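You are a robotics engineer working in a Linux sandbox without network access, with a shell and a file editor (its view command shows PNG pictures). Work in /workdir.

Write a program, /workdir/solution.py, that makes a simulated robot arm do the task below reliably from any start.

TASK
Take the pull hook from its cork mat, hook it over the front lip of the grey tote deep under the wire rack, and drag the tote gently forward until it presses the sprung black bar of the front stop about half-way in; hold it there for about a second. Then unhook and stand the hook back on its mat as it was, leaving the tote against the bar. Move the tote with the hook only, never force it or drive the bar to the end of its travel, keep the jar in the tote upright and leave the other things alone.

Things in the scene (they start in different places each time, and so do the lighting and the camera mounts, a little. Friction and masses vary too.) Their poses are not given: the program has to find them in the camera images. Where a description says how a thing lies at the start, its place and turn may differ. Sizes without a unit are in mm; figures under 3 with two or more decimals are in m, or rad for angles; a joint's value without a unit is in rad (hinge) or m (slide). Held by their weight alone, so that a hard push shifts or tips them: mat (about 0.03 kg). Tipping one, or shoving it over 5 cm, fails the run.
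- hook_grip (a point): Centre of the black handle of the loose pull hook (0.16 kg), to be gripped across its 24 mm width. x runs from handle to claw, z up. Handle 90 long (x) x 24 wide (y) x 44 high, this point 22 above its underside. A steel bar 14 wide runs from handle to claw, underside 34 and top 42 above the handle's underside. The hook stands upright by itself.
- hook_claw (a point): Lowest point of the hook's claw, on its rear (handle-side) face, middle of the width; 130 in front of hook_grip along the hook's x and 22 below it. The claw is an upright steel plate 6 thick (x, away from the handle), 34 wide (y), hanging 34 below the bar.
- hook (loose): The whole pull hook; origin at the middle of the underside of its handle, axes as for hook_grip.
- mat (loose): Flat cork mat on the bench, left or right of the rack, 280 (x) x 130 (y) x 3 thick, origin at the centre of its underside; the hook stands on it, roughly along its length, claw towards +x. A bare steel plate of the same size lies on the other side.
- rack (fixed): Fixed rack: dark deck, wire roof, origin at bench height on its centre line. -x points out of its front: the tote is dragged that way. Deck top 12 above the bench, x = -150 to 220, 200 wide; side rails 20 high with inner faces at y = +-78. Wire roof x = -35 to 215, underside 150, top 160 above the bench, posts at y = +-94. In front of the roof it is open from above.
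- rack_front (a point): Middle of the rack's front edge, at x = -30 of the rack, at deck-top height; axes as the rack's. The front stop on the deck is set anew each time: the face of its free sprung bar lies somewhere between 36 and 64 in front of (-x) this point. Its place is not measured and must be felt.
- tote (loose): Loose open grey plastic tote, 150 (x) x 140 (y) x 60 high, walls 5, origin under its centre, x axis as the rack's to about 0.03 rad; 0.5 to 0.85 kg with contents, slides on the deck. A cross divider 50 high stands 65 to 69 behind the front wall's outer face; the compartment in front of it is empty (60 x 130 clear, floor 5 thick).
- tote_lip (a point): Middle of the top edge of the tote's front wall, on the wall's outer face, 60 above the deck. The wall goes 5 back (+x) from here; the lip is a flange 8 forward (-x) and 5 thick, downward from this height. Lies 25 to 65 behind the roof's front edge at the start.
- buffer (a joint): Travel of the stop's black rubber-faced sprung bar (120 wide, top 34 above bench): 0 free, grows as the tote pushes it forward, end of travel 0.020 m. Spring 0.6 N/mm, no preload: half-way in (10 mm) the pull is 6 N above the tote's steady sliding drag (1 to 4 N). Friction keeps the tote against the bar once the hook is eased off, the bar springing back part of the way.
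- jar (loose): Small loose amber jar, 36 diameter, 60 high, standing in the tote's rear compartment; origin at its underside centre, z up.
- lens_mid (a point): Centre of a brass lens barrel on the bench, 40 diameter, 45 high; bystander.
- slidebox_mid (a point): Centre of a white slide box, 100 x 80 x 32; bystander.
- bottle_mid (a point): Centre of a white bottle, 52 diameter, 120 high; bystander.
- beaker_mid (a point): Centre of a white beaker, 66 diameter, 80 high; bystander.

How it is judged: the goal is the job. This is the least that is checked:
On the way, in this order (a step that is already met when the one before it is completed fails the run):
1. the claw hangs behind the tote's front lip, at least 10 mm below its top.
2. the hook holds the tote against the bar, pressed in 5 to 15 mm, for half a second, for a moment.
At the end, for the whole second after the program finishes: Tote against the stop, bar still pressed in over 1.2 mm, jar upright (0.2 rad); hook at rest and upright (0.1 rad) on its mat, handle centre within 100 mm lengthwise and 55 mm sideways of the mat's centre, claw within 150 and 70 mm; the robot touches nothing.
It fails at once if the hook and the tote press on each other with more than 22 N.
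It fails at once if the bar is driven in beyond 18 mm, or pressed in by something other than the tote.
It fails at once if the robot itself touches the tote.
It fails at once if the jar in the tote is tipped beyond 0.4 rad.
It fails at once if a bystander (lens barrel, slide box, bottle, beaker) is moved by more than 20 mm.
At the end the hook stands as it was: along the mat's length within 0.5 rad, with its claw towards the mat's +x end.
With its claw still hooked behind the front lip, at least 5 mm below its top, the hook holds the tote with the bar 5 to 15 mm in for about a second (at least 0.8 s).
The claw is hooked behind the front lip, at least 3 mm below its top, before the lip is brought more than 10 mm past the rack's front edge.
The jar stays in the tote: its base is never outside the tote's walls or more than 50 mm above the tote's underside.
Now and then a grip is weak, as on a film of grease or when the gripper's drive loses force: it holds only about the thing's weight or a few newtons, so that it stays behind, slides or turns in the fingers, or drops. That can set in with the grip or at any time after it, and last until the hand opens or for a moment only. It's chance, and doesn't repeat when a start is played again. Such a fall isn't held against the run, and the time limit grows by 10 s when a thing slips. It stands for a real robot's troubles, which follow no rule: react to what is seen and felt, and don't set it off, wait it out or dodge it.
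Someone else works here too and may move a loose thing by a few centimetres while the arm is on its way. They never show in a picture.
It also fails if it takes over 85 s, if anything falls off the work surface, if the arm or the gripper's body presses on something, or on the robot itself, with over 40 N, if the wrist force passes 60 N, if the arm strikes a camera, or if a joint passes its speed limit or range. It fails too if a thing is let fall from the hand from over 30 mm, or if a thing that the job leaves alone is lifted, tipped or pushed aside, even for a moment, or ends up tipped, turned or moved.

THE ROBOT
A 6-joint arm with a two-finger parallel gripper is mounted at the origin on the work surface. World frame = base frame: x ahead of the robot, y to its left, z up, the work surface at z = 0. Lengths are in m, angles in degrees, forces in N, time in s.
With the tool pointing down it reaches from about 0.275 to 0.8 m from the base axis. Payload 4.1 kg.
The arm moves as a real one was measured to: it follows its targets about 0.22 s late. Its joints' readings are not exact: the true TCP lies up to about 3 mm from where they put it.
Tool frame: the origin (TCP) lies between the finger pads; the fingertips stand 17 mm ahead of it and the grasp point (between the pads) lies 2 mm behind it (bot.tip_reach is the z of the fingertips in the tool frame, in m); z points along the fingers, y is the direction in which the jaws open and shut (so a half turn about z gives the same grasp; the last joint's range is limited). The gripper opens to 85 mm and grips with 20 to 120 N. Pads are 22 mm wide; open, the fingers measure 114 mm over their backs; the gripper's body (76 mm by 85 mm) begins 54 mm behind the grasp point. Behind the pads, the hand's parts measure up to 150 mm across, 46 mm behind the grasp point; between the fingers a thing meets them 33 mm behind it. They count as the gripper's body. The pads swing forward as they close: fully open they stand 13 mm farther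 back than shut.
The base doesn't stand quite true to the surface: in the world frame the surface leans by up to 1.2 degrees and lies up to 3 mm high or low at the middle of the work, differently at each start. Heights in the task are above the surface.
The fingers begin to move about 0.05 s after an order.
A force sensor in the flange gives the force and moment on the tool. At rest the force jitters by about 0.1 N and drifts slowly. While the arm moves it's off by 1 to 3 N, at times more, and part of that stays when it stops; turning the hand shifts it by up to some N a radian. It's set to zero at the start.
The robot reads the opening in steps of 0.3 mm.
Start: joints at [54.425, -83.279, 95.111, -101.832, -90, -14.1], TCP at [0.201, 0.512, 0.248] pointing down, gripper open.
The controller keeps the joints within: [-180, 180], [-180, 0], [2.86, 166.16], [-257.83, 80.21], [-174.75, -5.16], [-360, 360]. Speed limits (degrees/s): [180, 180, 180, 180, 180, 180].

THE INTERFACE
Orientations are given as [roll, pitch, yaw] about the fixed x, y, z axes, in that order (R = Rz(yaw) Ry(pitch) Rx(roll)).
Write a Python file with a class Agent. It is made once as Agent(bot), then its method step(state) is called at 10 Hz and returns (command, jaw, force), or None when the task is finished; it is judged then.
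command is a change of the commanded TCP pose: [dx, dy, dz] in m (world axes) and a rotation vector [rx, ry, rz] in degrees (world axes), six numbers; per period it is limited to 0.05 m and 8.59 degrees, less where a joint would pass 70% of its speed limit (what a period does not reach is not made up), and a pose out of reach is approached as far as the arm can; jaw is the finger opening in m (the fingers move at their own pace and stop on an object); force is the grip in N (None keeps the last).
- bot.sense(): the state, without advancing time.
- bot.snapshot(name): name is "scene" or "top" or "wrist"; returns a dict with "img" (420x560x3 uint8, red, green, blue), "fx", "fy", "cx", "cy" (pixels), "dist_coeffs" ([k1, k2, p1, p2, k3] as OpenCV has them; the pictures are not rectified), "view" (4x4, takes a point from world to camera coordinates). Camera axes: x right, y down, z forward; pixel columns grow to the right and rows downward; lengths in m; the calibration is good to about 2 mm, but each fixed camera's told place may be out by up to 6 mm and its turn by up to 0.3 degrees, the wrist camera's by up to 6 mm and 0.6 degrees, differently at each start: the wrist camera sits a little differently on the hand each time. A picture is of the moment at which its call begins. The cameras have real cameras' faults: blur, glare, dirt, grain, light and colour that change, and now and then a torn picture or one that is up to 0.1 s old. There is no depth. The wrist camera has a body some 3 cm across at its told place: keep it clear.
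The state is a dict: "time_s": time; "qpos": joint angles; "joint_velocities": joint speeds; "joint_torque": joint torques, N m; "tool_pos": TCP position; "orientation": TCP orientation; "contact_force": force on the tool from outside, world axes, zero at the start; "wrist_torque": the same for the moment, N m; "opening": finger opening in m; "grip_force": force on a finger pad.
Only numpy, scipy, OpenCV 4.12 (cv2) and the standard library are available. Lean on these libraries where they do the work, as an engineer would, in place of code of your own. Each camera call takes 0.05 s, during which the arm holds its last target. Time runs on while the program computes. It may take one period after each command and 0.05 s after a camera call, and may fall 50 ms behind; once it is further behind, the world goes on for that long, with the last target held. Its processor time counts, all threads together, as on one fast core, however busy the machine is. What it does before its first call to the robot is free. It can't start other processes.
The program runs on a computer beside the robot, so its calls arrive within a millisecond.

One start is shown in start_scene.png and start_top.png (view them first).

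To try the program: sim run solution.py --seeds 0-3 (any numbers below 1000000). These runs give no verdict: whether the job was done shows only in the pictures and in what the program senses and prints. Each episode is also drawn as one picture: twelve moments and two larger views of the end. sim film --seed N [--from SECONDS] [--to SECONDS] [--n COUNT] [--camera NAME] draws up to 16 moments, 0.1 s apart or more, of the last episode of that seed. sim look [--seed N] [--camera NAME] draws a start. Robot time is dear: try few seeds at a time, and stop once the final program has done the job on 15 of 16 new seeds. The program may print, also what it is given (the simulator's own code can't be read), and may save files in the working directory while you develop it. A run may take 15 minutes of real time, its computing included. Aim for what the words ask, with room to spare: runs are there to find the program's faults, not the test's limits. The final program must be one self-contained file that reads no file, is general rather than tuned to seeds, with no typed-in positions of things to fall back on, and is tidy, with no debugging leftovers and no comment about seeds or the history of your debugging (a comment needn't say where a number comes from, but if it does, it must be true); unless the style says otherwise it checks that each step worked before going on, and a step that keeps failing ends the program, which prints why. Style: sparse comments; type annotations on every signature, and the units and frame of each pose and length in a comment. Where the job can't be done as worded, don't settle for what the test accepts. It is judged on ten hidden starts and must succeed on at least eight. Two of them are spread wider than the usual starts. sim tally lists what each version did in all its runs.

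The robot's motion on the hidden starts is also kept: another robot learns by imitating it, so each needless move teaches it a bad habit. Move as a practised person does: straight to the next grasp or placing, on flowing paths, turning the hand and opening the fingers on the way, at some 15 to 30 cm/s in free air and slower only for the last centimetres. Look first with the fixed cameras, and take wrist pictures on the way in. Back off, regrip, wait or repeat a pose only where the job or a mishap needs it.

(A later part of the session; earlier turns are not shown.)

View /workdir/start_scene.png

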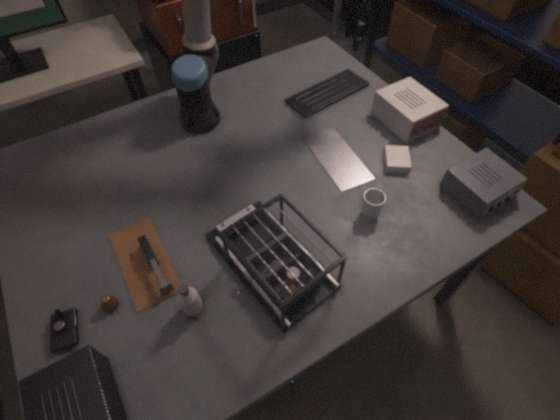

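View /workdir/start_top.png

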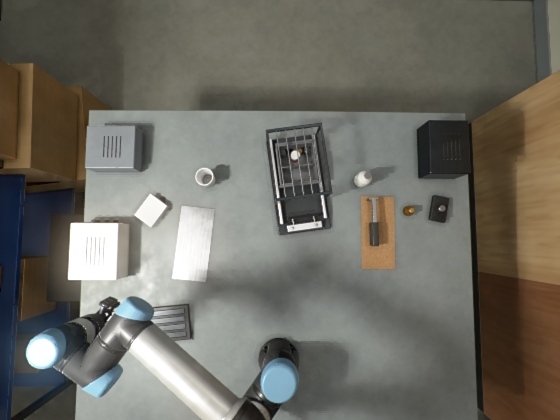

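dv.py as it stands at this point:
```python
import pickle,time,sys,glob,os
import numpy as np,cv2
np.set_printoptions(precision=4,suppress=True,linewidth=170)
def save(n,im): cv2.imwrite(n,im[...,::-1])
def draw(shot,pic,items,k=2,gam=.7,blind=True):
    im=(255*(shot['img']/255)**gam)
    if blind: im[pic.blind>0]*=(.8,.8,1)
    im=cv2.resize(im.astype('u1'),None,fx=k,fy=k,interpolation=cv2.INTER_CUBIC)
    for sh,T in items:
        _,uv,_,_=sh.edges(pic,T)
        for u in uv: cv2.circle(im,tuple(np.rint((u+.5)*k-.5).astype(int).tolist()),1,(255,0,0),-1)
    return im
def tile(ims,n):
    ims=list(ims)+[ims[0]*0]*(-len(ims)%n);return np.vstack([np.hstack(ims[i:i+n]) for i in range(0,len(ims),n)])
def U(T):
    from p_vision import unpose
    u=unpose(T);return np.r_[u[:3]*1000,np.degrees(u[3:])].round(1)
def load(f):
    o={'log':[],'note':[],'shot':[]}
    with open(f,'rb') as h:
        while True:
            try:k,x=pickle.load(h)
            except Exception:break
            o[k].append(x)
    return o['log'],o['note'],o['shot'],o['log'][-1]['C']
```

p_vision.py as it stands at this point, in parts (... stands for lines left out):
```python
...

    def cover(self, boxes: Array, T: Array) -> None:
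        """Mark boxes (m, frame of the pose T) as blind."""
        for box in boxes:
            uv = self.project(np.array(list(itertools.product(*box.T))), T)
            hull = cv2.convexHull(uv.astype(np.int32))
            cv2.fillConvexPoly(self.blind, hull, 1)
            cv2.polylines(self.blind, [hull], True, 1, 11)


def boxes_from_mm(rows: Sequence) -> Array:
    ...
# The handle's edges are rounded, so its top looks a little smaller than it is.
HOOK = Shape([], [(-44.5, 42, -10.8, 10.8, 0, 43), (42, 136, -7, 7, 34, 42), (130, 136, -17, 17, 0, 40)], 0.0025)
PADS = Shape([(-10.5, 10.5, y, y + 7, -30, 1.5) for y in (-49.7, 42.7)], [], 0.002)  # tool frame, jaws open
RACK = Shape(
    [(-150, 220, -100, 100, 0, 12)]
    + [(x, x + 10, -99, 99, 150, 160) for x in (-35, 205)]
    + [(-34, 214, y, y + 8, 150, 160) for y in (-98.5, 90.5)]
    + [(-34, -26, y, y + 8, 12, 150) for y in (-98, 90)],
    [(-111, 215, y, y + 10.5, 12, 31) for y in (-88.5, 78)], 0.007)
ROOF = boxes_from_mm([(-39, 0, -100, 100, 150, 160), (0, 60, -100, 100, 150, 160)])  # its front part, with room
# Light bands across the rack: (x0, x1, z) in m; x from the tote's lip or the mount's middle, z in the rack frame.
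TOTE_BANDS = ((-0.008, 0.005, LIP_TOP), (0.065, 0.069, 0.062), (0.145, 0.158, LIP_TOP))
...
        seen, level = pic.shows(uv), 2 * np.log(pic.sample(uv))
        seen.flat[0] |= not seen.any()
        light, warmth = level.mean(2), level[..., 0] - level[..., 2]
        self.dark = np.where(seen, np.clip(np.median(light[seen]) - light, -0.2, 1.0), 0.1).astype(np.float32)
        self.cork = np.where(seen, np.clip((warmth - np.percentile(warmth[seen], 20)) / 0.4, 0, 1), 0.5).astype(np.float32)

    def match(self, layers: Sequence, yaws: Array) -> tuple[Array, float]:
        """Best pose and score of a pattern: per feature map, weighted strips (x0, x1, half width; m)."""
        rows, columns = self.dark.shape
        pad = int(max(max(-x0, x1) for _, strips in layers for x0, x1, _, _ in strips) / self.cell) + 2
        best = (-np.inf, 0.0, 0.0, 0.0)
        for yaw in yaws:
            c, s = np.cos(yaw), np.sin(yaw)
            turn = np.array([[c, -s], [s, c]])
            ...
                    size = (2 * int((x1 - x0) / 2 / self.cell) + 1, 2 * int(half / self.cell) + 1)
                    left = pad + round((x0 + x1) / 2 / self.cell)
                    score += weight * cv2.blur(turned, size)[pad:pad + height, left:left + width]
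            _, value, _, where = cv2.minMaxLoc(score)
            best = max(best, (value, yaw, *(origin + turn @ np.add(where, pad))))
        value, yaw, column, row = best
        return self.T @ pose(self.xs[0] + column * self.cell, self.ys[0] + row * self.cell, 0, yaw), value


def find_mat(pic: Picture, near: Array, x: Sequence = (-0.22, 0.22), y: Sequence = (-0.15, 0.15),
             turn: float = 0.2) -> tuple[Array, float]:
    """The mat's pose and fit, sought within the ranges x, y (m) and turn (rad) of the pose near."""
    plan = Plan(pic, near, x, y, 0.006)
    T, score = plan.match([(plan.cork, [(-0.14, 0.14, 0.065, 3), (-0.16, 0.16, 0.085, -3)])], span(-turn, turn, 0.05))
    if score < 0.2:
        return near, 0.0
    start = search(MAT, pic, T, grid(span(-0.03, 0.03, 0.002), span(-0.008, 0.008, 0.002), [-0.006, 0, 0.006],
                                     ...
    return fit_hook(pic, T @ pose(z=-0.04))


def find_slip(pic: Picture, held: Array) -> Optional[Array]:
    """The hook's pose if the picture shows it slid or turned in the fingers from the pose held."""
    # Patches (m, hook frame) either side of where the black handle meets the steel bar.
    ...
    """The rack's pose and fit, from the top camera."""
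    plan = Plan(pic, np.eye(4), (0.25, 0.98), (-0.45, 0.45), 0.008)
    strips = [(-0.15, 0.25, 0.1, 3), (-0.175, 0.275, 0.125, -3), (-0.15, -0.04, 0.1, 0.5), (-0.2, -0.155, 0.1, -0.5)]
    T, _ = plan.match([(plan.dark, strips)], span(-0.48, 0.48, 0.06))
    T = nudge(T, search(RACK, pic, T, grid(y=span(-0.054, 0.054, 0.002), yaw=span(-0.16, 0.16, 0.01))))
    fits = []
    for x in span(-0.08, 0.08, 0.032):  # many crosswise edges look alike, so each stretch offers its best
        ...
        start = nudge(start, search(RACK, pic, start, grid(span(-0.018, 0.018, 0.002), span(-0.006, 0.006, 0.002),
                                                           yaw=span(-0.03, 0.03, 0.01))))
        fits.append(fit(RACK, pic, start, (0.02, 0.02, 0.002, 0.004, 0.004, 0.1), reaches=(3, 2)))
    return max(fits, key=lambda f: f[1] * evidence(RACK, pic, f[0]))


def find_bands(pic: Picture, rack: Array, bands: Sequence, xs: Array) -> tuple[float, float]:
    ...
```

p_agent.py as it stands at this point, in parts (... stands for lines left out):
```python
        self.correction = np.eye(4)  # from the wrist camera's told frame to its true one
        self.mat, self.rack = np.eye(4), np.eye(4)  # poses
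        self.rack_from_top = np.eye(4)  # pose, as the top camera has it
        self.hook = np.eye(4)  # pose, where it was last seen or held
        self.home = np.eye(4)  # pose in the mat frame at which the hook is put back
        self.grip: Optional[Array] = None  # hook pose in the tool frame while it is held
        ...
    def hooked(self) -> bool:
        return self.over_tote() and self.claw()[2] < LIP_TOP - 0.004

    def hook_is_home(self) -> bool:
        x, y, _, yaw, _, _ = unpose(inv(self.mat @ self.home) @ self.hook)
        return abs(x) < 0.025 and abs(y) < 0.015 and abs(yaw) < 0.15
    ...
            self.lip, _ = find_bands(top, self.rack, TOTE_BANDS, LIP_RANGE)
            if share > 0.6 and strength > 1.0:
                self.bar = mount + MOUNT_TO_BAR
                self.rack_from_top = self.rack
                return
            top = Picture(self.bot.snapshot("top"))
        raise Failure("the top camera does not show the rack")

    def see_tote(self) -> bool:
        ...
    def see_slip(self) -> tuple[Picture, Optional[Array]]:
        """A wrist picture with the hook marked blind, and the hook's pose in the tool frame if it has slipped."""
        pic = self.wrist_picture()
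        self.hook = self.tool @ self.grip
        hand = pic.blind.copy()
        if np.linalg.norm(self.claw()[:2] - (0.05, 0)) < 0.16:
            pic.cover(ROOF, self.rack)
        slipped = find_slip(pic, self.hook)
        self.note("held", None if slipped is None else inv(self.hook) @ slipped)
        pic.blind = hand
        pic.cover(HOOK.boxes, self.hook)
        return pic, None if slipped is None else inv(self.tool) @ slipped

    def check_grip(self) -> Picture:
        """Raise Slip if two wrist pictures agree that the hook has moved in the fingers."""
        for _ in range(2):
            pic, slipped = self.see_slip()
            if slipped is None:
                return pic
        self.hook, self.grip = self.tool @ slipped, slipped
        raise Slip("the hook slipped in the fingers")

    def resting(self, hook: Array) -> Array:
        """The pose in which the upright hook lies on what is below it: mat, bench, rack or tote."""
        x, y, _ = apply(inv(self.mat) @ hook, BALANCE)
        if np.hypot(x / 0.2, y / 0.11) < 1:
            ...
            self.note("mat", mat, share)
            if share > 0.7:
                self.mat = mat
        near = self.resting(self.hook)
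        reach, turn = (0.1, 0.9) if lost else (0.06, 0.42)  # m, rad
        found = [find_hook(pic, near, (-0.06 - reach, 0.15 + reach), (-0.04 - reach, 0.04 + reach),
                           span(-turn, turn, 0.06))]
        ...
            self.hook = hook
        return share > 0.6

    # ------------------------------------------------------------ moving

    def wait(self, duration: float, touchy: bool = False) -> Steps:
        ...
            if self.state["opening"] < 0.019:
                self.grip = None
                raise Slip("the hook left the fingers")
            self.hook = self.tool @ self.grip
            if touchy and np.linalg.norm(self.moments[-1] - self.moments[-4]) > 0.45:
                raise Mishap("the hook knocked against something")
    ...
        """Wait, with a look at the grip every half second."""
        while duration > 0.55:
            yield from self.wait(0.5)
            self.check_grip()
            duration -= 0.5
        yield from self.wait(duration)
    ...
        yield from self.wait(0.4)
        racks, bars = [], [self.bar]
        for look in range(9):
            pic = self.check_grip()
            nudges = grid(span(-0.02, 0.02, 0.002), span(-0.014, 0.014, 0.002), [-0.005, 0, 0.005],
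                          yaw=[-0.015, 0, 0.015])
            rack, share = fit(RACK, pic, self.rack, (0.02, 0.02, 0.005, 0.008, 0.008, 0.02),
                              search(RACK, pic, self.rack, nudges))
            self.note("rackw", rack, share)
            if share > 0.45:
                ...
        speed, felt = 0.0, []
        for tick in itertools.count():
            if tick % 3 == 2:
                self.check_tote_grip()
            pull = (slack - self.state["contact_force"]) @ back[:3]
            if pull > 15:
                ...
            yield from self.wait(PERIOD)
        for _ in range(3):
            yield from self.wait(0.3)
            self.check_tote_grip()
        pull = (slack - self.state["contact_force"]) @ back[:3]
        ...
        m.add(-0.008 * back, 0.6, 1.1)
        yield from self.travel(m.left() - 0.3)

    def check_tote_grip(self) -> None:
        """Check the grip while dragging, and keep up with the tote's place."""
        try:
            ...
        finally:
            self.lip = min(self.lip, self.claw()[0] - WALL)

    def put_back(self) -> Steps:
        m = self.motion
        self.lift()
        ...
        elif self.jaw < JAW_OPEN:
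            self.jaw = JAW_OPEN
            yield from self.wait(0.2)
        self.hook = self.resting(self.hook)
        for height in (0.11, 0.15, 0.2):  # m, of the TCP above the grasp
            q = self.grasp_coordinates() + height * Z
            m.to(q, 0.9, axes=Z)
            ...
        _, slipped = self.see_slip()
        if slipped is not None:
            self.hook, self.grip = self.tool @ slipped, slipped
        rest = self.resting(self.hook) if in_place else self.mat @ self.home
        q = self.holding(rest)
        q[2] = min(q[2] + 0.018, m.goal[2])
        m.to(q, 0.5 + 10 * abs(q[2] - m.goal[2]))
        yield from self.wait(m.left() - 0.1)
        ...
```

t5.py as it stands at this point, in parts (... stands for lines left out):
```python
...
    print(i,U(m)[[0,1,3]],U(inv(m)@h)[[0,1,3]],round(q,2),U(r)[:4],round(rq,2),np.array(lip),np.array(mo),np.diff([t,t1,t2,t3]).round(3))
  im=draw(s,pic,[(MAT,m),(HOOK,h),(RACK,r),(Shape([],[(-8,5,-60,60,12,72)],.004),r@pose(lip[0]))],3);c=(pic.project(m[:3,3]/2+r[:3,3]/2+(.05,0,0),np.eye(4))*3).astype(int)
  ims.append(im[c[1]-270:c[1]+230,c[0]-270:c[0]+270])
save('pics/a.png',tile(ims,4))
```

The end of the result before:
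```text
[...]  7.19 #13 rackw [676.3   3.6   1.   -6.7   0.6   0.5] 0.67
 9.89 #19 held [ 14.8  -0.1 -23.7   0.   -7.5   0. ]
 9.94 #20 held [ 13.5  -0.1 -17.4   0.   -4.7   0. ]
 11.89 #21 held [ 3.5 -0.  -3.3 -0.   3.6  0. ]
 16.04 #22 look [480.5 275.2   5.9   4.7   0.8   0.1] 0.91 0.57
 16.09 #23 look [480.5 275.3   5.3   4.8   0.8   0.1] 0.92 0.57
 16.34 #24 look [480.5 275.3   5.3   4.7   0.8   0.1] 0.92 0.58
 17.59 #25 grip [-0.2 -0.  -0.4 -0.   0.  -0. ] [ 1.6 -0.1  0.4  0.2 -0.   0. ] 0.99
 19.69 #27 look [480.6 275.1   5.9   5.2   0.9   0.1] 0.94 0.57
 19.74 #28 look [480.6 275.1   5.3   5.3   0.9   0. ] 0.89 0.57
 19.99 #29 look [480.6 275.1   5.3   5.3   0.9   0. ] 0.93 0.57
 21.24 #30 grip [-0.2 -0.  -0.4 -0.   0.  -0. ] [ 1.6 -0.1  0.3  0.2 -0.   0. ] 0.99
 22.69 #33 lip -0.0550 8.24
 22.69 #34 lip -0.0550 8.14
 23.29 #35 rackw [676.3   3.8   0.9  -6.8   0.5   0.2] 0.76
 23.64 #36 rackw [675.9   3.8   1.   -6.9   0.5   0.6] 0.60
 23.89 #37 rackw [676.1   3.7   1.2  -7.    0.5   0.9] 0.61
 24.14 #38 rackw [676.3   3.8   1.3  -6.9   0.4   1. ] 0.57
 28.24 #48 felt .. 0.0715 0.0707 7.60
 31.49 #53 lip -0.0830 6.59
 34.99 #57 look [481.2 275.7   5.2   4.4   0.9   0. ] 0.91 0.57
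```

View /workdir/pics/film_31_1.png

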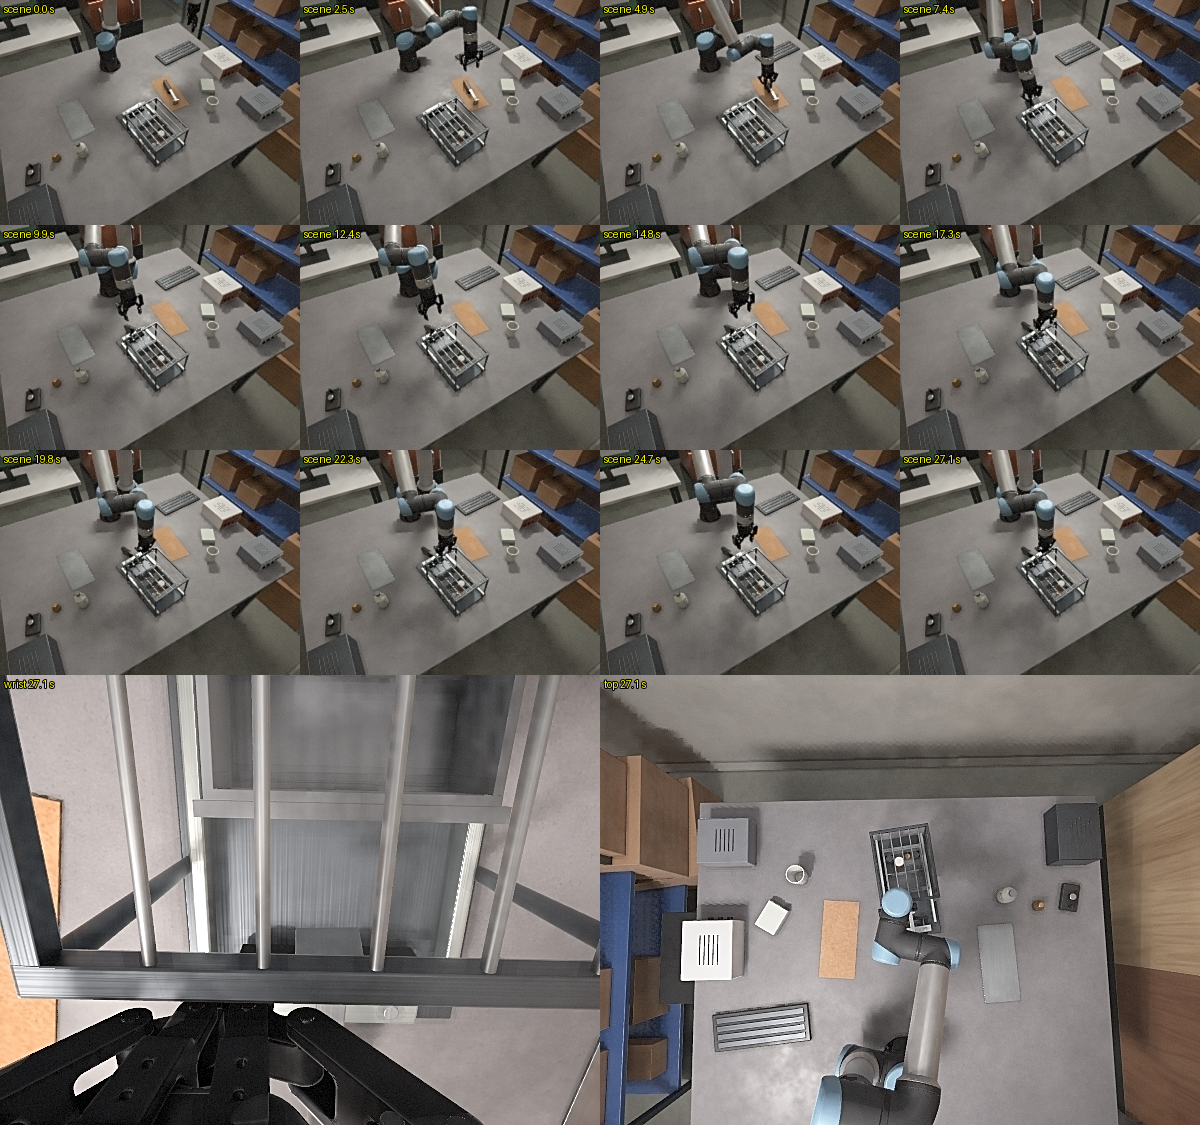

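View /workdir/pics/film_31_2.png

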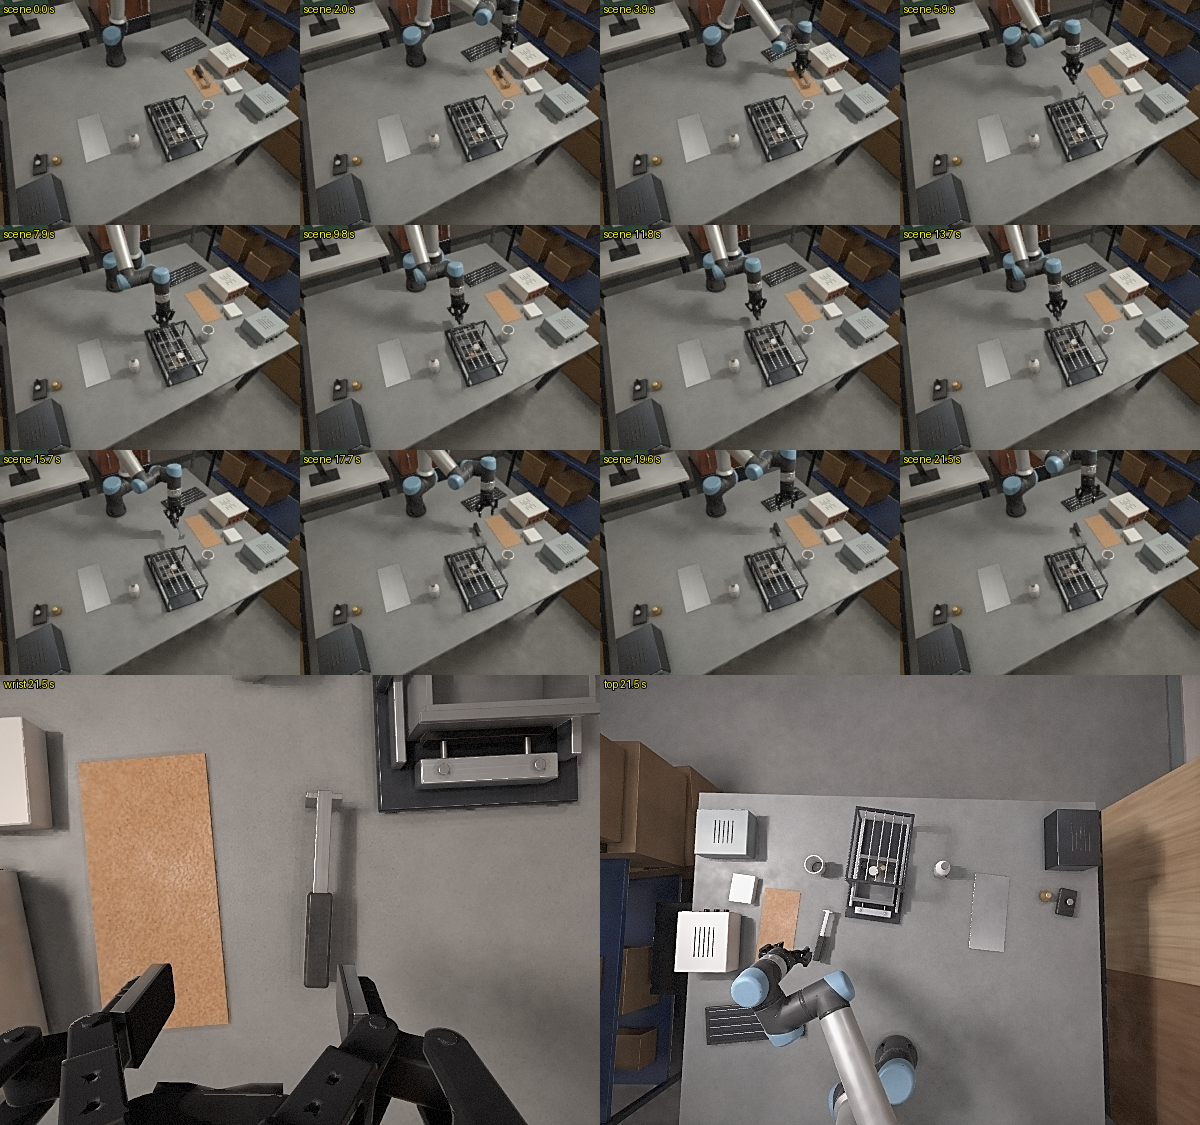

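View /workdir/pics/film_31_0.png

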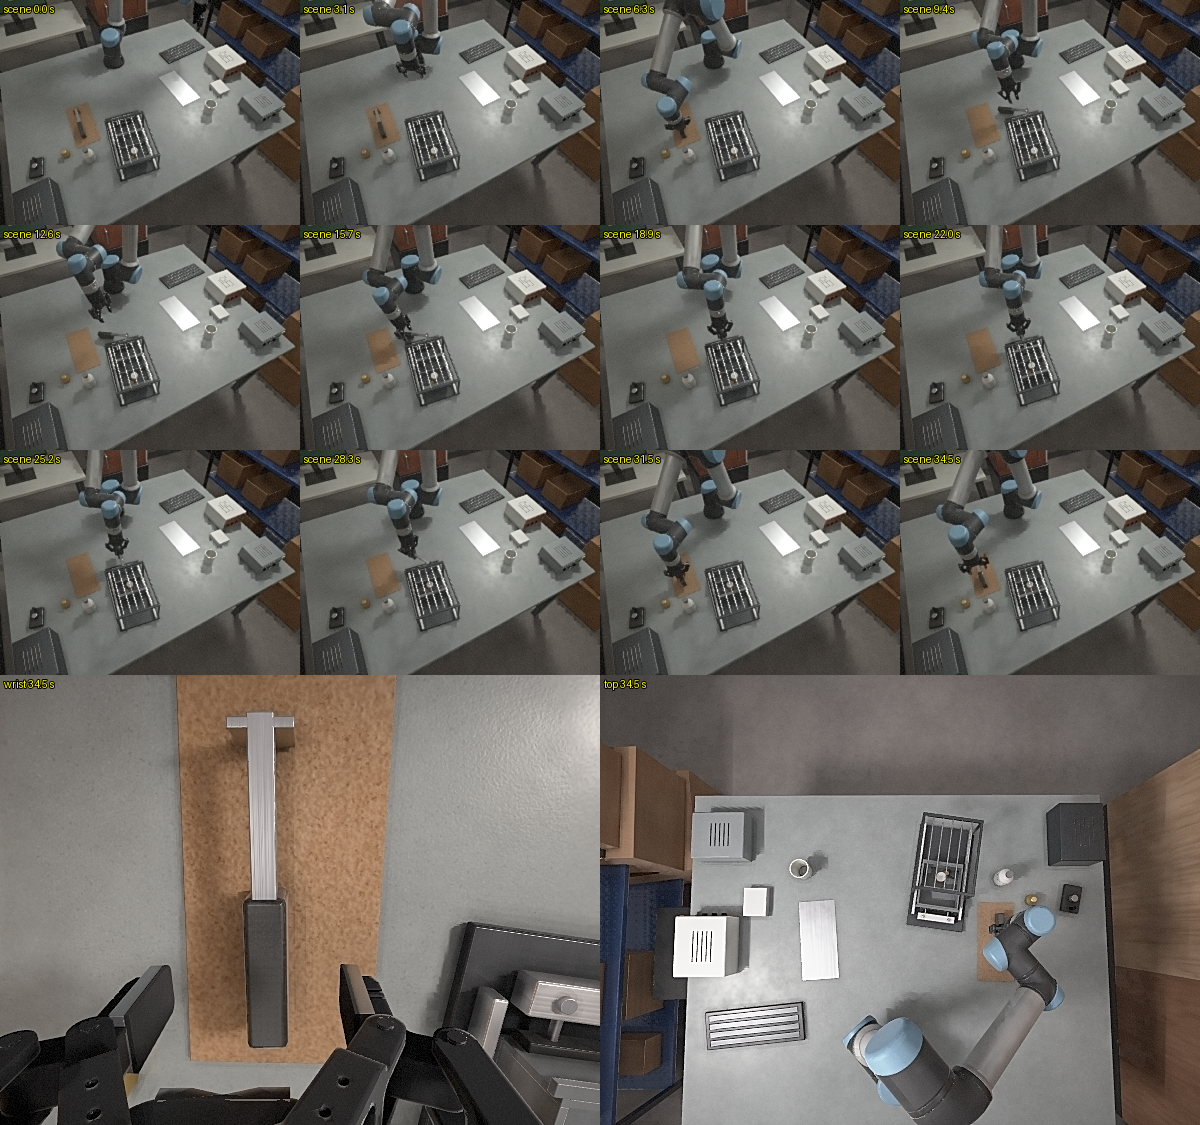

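```bash
cd /workdir; export OPENBLAS_NUM_THREADS=1; python3 - <<'E'
def rep(a,b,n=1):
    global s
    assert s.count(a)==n,(a,s.count(a))
    s=s.replace(a,b)
def cut(a,b,new):
    global s
    i=s.index(a);j=s.index(b,i);s=s[:i]+new+s[j:]
s=open('p_vision.py').read()
cut("RACK = Shape(","ROOF =",'''RACK_FRAME = ([(-150, 220, -100, 100, 0, 12)] + [(x, x + 10, -99, 99, 150, 160) for x in (-35, 205)]
              + [(-34, 214, y, y + 8, 150, 160) for y in (-98.5, 90.5)]
              + [(-34, -26, y, y + 8, 12, 150) for y in (-98, 90)])  # mm, rack frame: deck, roof and posts
RAILS = [(-111, 215, y, y + 10.5, 12, 31) for y in (-88.5, 78)]  # mm, rack frame
RACK = Shape(RACK_FRAME, RAILS, 0.007)
''')
rep("ROOF = boxes_from_mm([(-39, 0, -100, 100, 150, 160), (0, 60, -100, 100, 150, 160)])  # its front part, with room","ROOF = boxes_from_mm([(x, x + 64, -100, 100, 150, 160) for x in range(-39, 215, 64)])  # m, rack frame")
rep('''        self.dark = np.where(seen, np.clip(np.median(light[seen]) - light, -0.2, 1.0), 0.1).astype(np.float32)
''','''        self.light = np.where(seen, light - np.median(light[seen]), 0).astype(np.float32)
        self.dark = np.where(seen, np.clip(-self.light, -0.2, 1.0), 0.1).astype(np.float32)
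''')
rep('''    def match(self, layers: Sequence, yaws: Array) -> tuple[Array, float]:
        """Best pose and score of a pattern: per feature map, weighted strips (x0, x1, half width; m)."""''',
'''    def match(self, layers: Sequence, yaws: Array, count: int = 1) -> list[tuple[Array, float]]:
        """The best distinct poses and scores of a pattern: per map, strips (x0, x1, half width in m; weight)."""''')
rep("        best = (-np.inf, 0.0, 0.0, 0.0)\n","        peaks = []\n")
cut("            _, value, _, where = cv2.minMaxLoc(score)","def find_mat",'''            for _ in range(count):
                _, value, _, where = cv2.minMaxLoc(score)
                cv2.circle(score, where, 6, -99.0, -1)
                x, y = (origin + turn @ np.add(where, pad)) * self.cell + (self.xs[0], self.ys[0])
                peaks.append((value, x, y, yaw))
        kept: list[tuple] = []
        for peak in sorted(peaks, reverse=True):
            if len(kept) < count and all(np.hypot(peak[1] - x, peak[2] - y) > 0.02 for _, x, y, _ in kept):
                kept.append(peak)
        return [(self.T @ pose(x, y, 0, yaw), value) for value, x, y, yaw in kept]


''')
rep("span(-turn, turn, 0.05))\n","span(-turn, turn, 0.05))[0]\n")
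rep("span(-0.48, 0.48, 0.06))\n","span(-0.48, 0.48, 0.06))[0]\n")
rep("                      yaws)\n","                      yaws)[0]\n")
rep('''def find_slip(''','''def hook_candidates(pic: Picture, near: Array) -> list[Array]:
    """Poses around the pose near at which a dark handle joins a light bar, on whatever ground."""
    plan = Plan(pic, near @ pose(z=0.042), (-0.17, 0.24), (-0.17, 0.17), 0.003)
    strips = [(-0.043, 0.04, 0.01, -2), (-0.055, 0.04, 0.023, 1.5), (0.045, 0.13, 0.007, 1.5), (0.045, 0.13, 0.02, -1),
              (0.025, 0.04, 0.007, -0.5), (0.045, 0.06, 0.007, 0.5)]
    return [T @ pose(z=-0.042) for T, _ in plan.match([(plan.light, strips)], span(-1.0, 1.0, 0.07), 4)]


def hook_score(pic: Picture, T: Array, share: float) -> float:
    """Rank of a fit of the hook; nothing unless enough of it is in sight and was found."""
    in_sight = len(HOOK.edges(pic, T)[0]) / len(HOOK.points)
    return share * evidence(HOOK, pic, T) * min(in_sight, 0.7) if share > 0.58 and in_sight > 0.33 else 0.0


def find_slip(''')
rep('''    return max(fits, key=lambda f: f[1] * evidence(RACK, pic, f[0]))
''','''    T = max(fits, key=lambda f: f[1] * evidence(RACK, pic, f[0]))[0]
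    start = search(RACK, pic, T, grid(y=span(-0.024, 0.024, 0.001), yaw=span(-0.06, 0.06, 0.01)))
    return fit(RACK, pic, T, (0.02, 0.02, 0.002, 0.004, 0.004, 0.1), start, (3, 2))
''')
open('p_vision.py','w').write(s)

s=open('p_agent.py').read()
cut("        near = self.resting(self.hook)\n        reach","    # ------------------------------------------------------------ moving",'''        pic.cover(ROOF, self.rack)
        near = self.resting(self.hook)
        on_mat = np.linalg.norm((near - self.mat)[:2, 3]) < 0.16
        found = [find_hook(pic, near, (-0.12, 0.21), (-0.1, 0.1), span(-0.42, 0.42, 0.06))] if on_mat else []
        if not found or found[0][1] < 0.75:
            found.append(fit_hook(pic, near, 1.5))
        if lost:
            level = pose(*near[:3, 3], unpose(near)[3])
            for T in [near, *hook_candidates(pic, level)]:
                found.append(fit_hook(pic, self.resting(fit_hook(pic, self.resting(T), 2.5)[0]), 2.0))
        hook, share = max(found, key=lambda f: hook_score(pic, *f))
        self.note("look", hook, share, hook_score(pic, hook, share))
        if hook_score(pic, hook, share) == 0:
            return False
        self.hook = hook
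        return True

''')
rep('''        self.hook = self.tool @ self.grip
        hand = pic.blind.copy()
        if np.linalg.norm(self.claw()[:2] - (0.05, 0)) < 0.16:
            pic.cover(ROOF, self.rack)
''','''        self.follow_hand()
        hand = pic.blind.copy()
        pic.cover(ROOF, self.rack)
''')
rep("            self.hook = self.tool @ self.grip\n            if touchy","            self.follow_hand()\n            if touchy")
rep('''    def hook_is_home''','''    def follow_hand(self) -> None:
        """Move the held hook along with the hand, and the tote along with the claw."""
        hooked = self.hooked()
        self.hook = self.tool @ self.grip
        if hooked:
            self.lip = min(self.lip, self.claw()[0] - WALL)

    def hook_is_home''')
cut("    def check_tote_grip","    def put_back","")
rep("self.check_tote_grip()","self.check_grip()",2)
rep('''            rack, share = fit(RACK, pic, self.rack, (0.02, 0.02, 0.005, 0.008, 0.008, 0.02),
                              search(RACK, pic, self.rack, nudges))''','''            rack, share = fit(self.rack_with_stop, pic, self.rack, (0.02, 0.02, 0.005, 0.006, 0.004, 0.02),
                              search(self.rack_with_stop, pic, self.rack, nudges))''')
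rep('''                self.rack_from_top = self.rack
''','''                self.rack_from_top = self.rack
                stop = (1000 * mount - 12, 1000 * mount + 12, -65, 65, 12, 34)  # mm, rack frame
                self.rack_with_stop = Shape(RACK_FRAME, [*RAILS, stop], 0.007)
''')
rep("        self.hook = np.eye(4)  #","        self.rack_with_stop = RACK\n        self.hook = np.eye(4)  #")
rep('''        self.hook = self.resting(self.hook)
        for height in (0.11, 0.15, 0.2):  # m, of the TCP above the grasp''','''        rest = self.resting(self.hook)
        fell, self.hook = (self.hook - rest)[2, 3] > 0.045, rest
        for height in (0.15, 0.2) if fell else (0.09, 0.14, 0.2):  # m, of the TCP above the grasp''')
open('p_agent.py','w').write(s)
s=open('p_vision.py').read()
rep('''        for box in boxes:
            uv = self.project(np.array(list(itertools.product(*box.T))), T)
''','''        for box in boxes:
            corners = np.array(list(itertools.product(*box.T)))
            if apply(self.view @ T, corners)[:, 2].max() < 0.02:
                continue
            uv = self.project(corners, T)
''')
open('p_vision.py','w').write(s)
E
cat > t9.py <<'E'
from dv import *
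exec(open('p_vision.py').read()+open('p_agent.py').read())
class B:
    def sense(s):return s.s['st']
    def snapshot(s,n):return s.s
ims=[]
for f,ks in [('data/r_19067_124600.pkl',(12,13,14)),('data/r_19067_126744.pkl',(34,35)),('data/r_19067_127077.pkl',(14,15)),('data/o/r_18615_127077.pkl',(28,)),('data/r_19126_126888.pkl',(22,))]:
    log,notes,shots,C=load(f)
    for k in ks:
        b=B();b.s=shots[k];A=Agent(b);A.note=lambda *a:print(' ',U(a[1]),np.round(a[2:],2)) if a[0]=='look' else 0
        l=[l for l in log if l['time_s']<b.s['st']['time_s']-.001][-1]
        A.correction=C;A.rack=l['rack'];A.lip=l['lip'];A.hook=l['hook'];A.bar=[a for _,_,a in notes if a[0]=='rack'][0][3]+.044;A.mat=[a for _,_,a in notes if a[0]=='mat'][0][1]
        t=time.time();ok=A.see_hook(True);print(k,ok,round(time.time()-t,2));pic=A.wrist_picture();pic.cover(ROOF,A.rack);ims.append(draw(b.s,pic,[(HOOK,A.hook)] if ok else [],1))
save('pics/a.png',tile(ims,3))
# rack fits from the wrist
for f in glob.glob('data/r_*')+glob.glob('data/o/r_*'):
    log,notes,shots,C=load(f);b=B();A=Agent(b);A.note=lambda *a:0;A.measure_rack(Picture([s for s in shots if s['name']=='top'][0]));out=[]
    for t,k,a in notes:
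        if a[0]=='rackw':
            b.s=shots[k];A.correction=C;pic=A.wrist_picture();g=[l for l in log if l['time_s']<t-.001][-1]['grip'];pic.cover(HOOK.boxes,A.tool@g)
            n=grid(span(-0.02, 0.02, 0.002), span(-0.014, 0.014, 0.002), [-0.005, 0, 0.005],yaw=[-0.015, 0, 0.015]);S=A.rack_with_stop
            r,q=fit(S,pic,A.rack,(0.02, 0.02, 0.005, 0.006, 0.004, 0.02),search(S,pic,A.rack,n));out.append('%s %.2f'%(U(inv(A.rack)@r)[:3],q))
    print(f[-16:],*out[:4])
E
python3 t9.py; python3 t5.py | cut -c45-100
```

```text
  [ 507.5 -126.3   41.3   82.1    0.     0.1] [0.67 0.21]
12 True 0.4
  [ 401.5 -194.1    6.9   37.5  -11.4   -0. ] [0.31 0.  ]
13 False 0.34
  [ 404.5 -197.1    8.9   49.8  -11.4   -1.2] [0.77 0.32]
14 True 0.29
  [381.6 278.8   1.9 -12.6   0.1   0.2] [0.7 0.2]
34 True 0.31
  [380.8 278.9   4.1 -12.4   0.2   0.2] [0.7 0.2]
35 True 0.31
  [476.  -41.3  37.3   5.3  -0.6   0.2] [0.38 0.  ]
14 False 0.24
  [478.4 -37.7  36.5  11.6  -0.6   0.1] [0.41 0.  ]
15 False 0.24
  [377.3 -51.5  11.8   6.9 -13.1   0.3] [0.72 0.32]
28 True 0.26
  [480.5 275.2   5.7   4.7   0.6   0.1] [0.86 0.34]
22 True 0.28
19126_126888.pkl [ 3.4 -0.9  3.6] 0.83 [ 4.1 -0.9  3.9] 0.73 [ 3.8 -1.   4.2] 0.65 [ 2.9 -1.2  3.8] 0.63
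19067_126744.pkl [ -6.3 -11.8   1.9] 0.71 [ -6.2 -11.4   1.9] 0.68 [ -5.8 -11.4   1.7] 0.76 [ -5.9 -11.3   2.1] 0.72
19067_127077.pkl [ 4.9 -6.5  0.3] 0.77 [ 4.6 -5.8  0.4] 0.70 [ 5.6 -6.5  1.1] 0.62 [ 5.5 -6.2  1.2] 0.68
19067_124600.pkl [-3.1  0.1 -0.3] 0.68 [-2.6 -0.6 -0.1] 0.67 [-2.4 -0.1 -1.7] 0.45 [-4.6 -0.5 -1.7] 0.58
18838_127322.pkl [2.3 3.8 0.2] 0.78 [2.4 4.1 0.3] 0.72 [2.2 4.3 0.2] 0.64 [1.8 4.4 0.1] 0.74
18615_127077.pkl [ 4.9 -6.8  0.3] 0.77 [ 4.6 -5.8  0.3] 0.71 [ 5.6 -6.5  1.2] 0.66 [ 5.5 -6.2  1.1] 0.67
18838_125754.pkl [-1.   1.2  3. ] 0.71 [-0.8  1.1  3.3] 0.70 [-0.7  1.2  3.3] 0.60 [0.9 0.7 3.3] 0.66
18617_126888.pkl [ 3.7 -1.   3.7] 0.80 [ 4.  -0.9  3.8] 0.73 [ 3.6 -1.   4.2] 0.66 [ 2.9 -1.2  3.9] 0.67
18838_127448.pkl [1.9 2.  2.7] 0.72 [1.7 2.2 2.5] 0.71 [1.9 1.9 2.9] 0.70 [1.6 1.8 2.8] 0.67
18838_123818.pkl [-1.3  2.4  2.8] 0.64 [-0.9  2.2  4.3] 0.62 [-1.2  2.   5.1] 0.65 [-1.9  2.   5.4] 0.66
18617_126744.pkl [ -6.2 -11.7   2. ] 0.71 [ -6.2 -11.3   1.8] 0.72 [ -5.7 -11.4   1.7] 0.75 [ -5.9 -11.2   2. ] 0.71
18617_126953.pkl [-0.6  6.  -2.8] 0.71 [ 0.7  5.5 -2.5] 0.64 [ 0.4  5.5 -2.3] 0.69 [-0.9  5.3 -2. ] 0.58
86 [572.4 -20.7  -0.3   7.5] 0.83 [0.012  7.3223] [-0.12
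86 [572.4 -20.8  -0.2   7.5] 0.84 [0.012  7.3138] [-0.12
.4] 0.92 [ 608.4 -147.5    2.1   -8.7] 0.93 [0.013  5.66
.3] 0.92 [ 608.4 -147.5    2.1   -8.7] 0.93 [0.013 5.666
.2] 0.86 [636.6 -66.8   0.4   1.3] 0.8 [0.021  5.9896] [
.2] 0.84 [636.6 -66.8   0.5   1.3] 0.82 [0.021 5.992] [-
97 [637.8  87.8   0.6  -7.5] 0.78 [0.005  6.4079] [-0.12
96 [637.7  87.5   0.5  -7.4] 0.77 [0.005  6.5002] [-0.12
97 [674.    4.9  -2.   -7.6] 0.9 [0.023  7.9484] [-0.122
98 [674.1   4.9  -2.1  -7.5] 0.91 [0.023  7.9855] [-0.12
 0.81 [607.8  88.2  -2.8  -4.2] 0.93 [-0.004  5.69 ] [-0
 0.81 [607.8  88.2  -2.8  -4.2] 0.93 [-0.004   5.6964] [
 0.75 [643.   27.6  -1.9  -4.7] 0.89 [0.024  6.2386] [-0
 0.76 [643.   27.6  -1.9  -4.7] 0.89 [0.024  6.2373] [-0
.1] 0.8 [654.8 -48.7  -0.2  -2.2] 0.87 [0.016  8.0198] [
. ] 0.79 [654.6 -48.7  -0.3  -2.2] 0.86 [0.016  8.0868] 
86 [644.3  36.8  -1.5   4.6] 0.81 [-0.005   4.3994] [-0.
92 [644.2  37.1  -1.4   4.9] 0.79 [-0.005   4.6409] [-0.
82 [629.3  59.9  -0.5   4.8] 0.87 [-0.002   7.1874] [-0.
85 [629.2  59.8  -0.4   4.8] 0.87 [-0.002   7.1891] [-0.
6.9] 0.59 [639.  -89.5  -1.2  -8. ] 0.94 [0.027  5.6095]
6.8] 0.77 [639.1 -89.5  -1.5  -8. ] 0.89 [0.027  5.3354]
] 0.81 [638.5 -46.3  -0.5  -6.3] 0.86 [0.008  7.7974] [-
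] 0.8 [638.5 -46.3  -0.5  -6.3] 0.87 [0.008  7.7866] [-0
] 0.95 [626.7 156.1  -0.2  -5.4] 0.77 [0.027  6.3579] [-
] 0.94 [626.7 156.1  -0.2  -5.4] 0.77 [0.027  6.3407] [-
.97 [605.   83.1  -1.2  -4.3] 0.87 [0.026  3.8147] [-0.1
.97 [605.1  83.1  -1.3  -4.3] 0.85 [0.026  3.6718] [-0.1
```

View /workdir/pics/a.png

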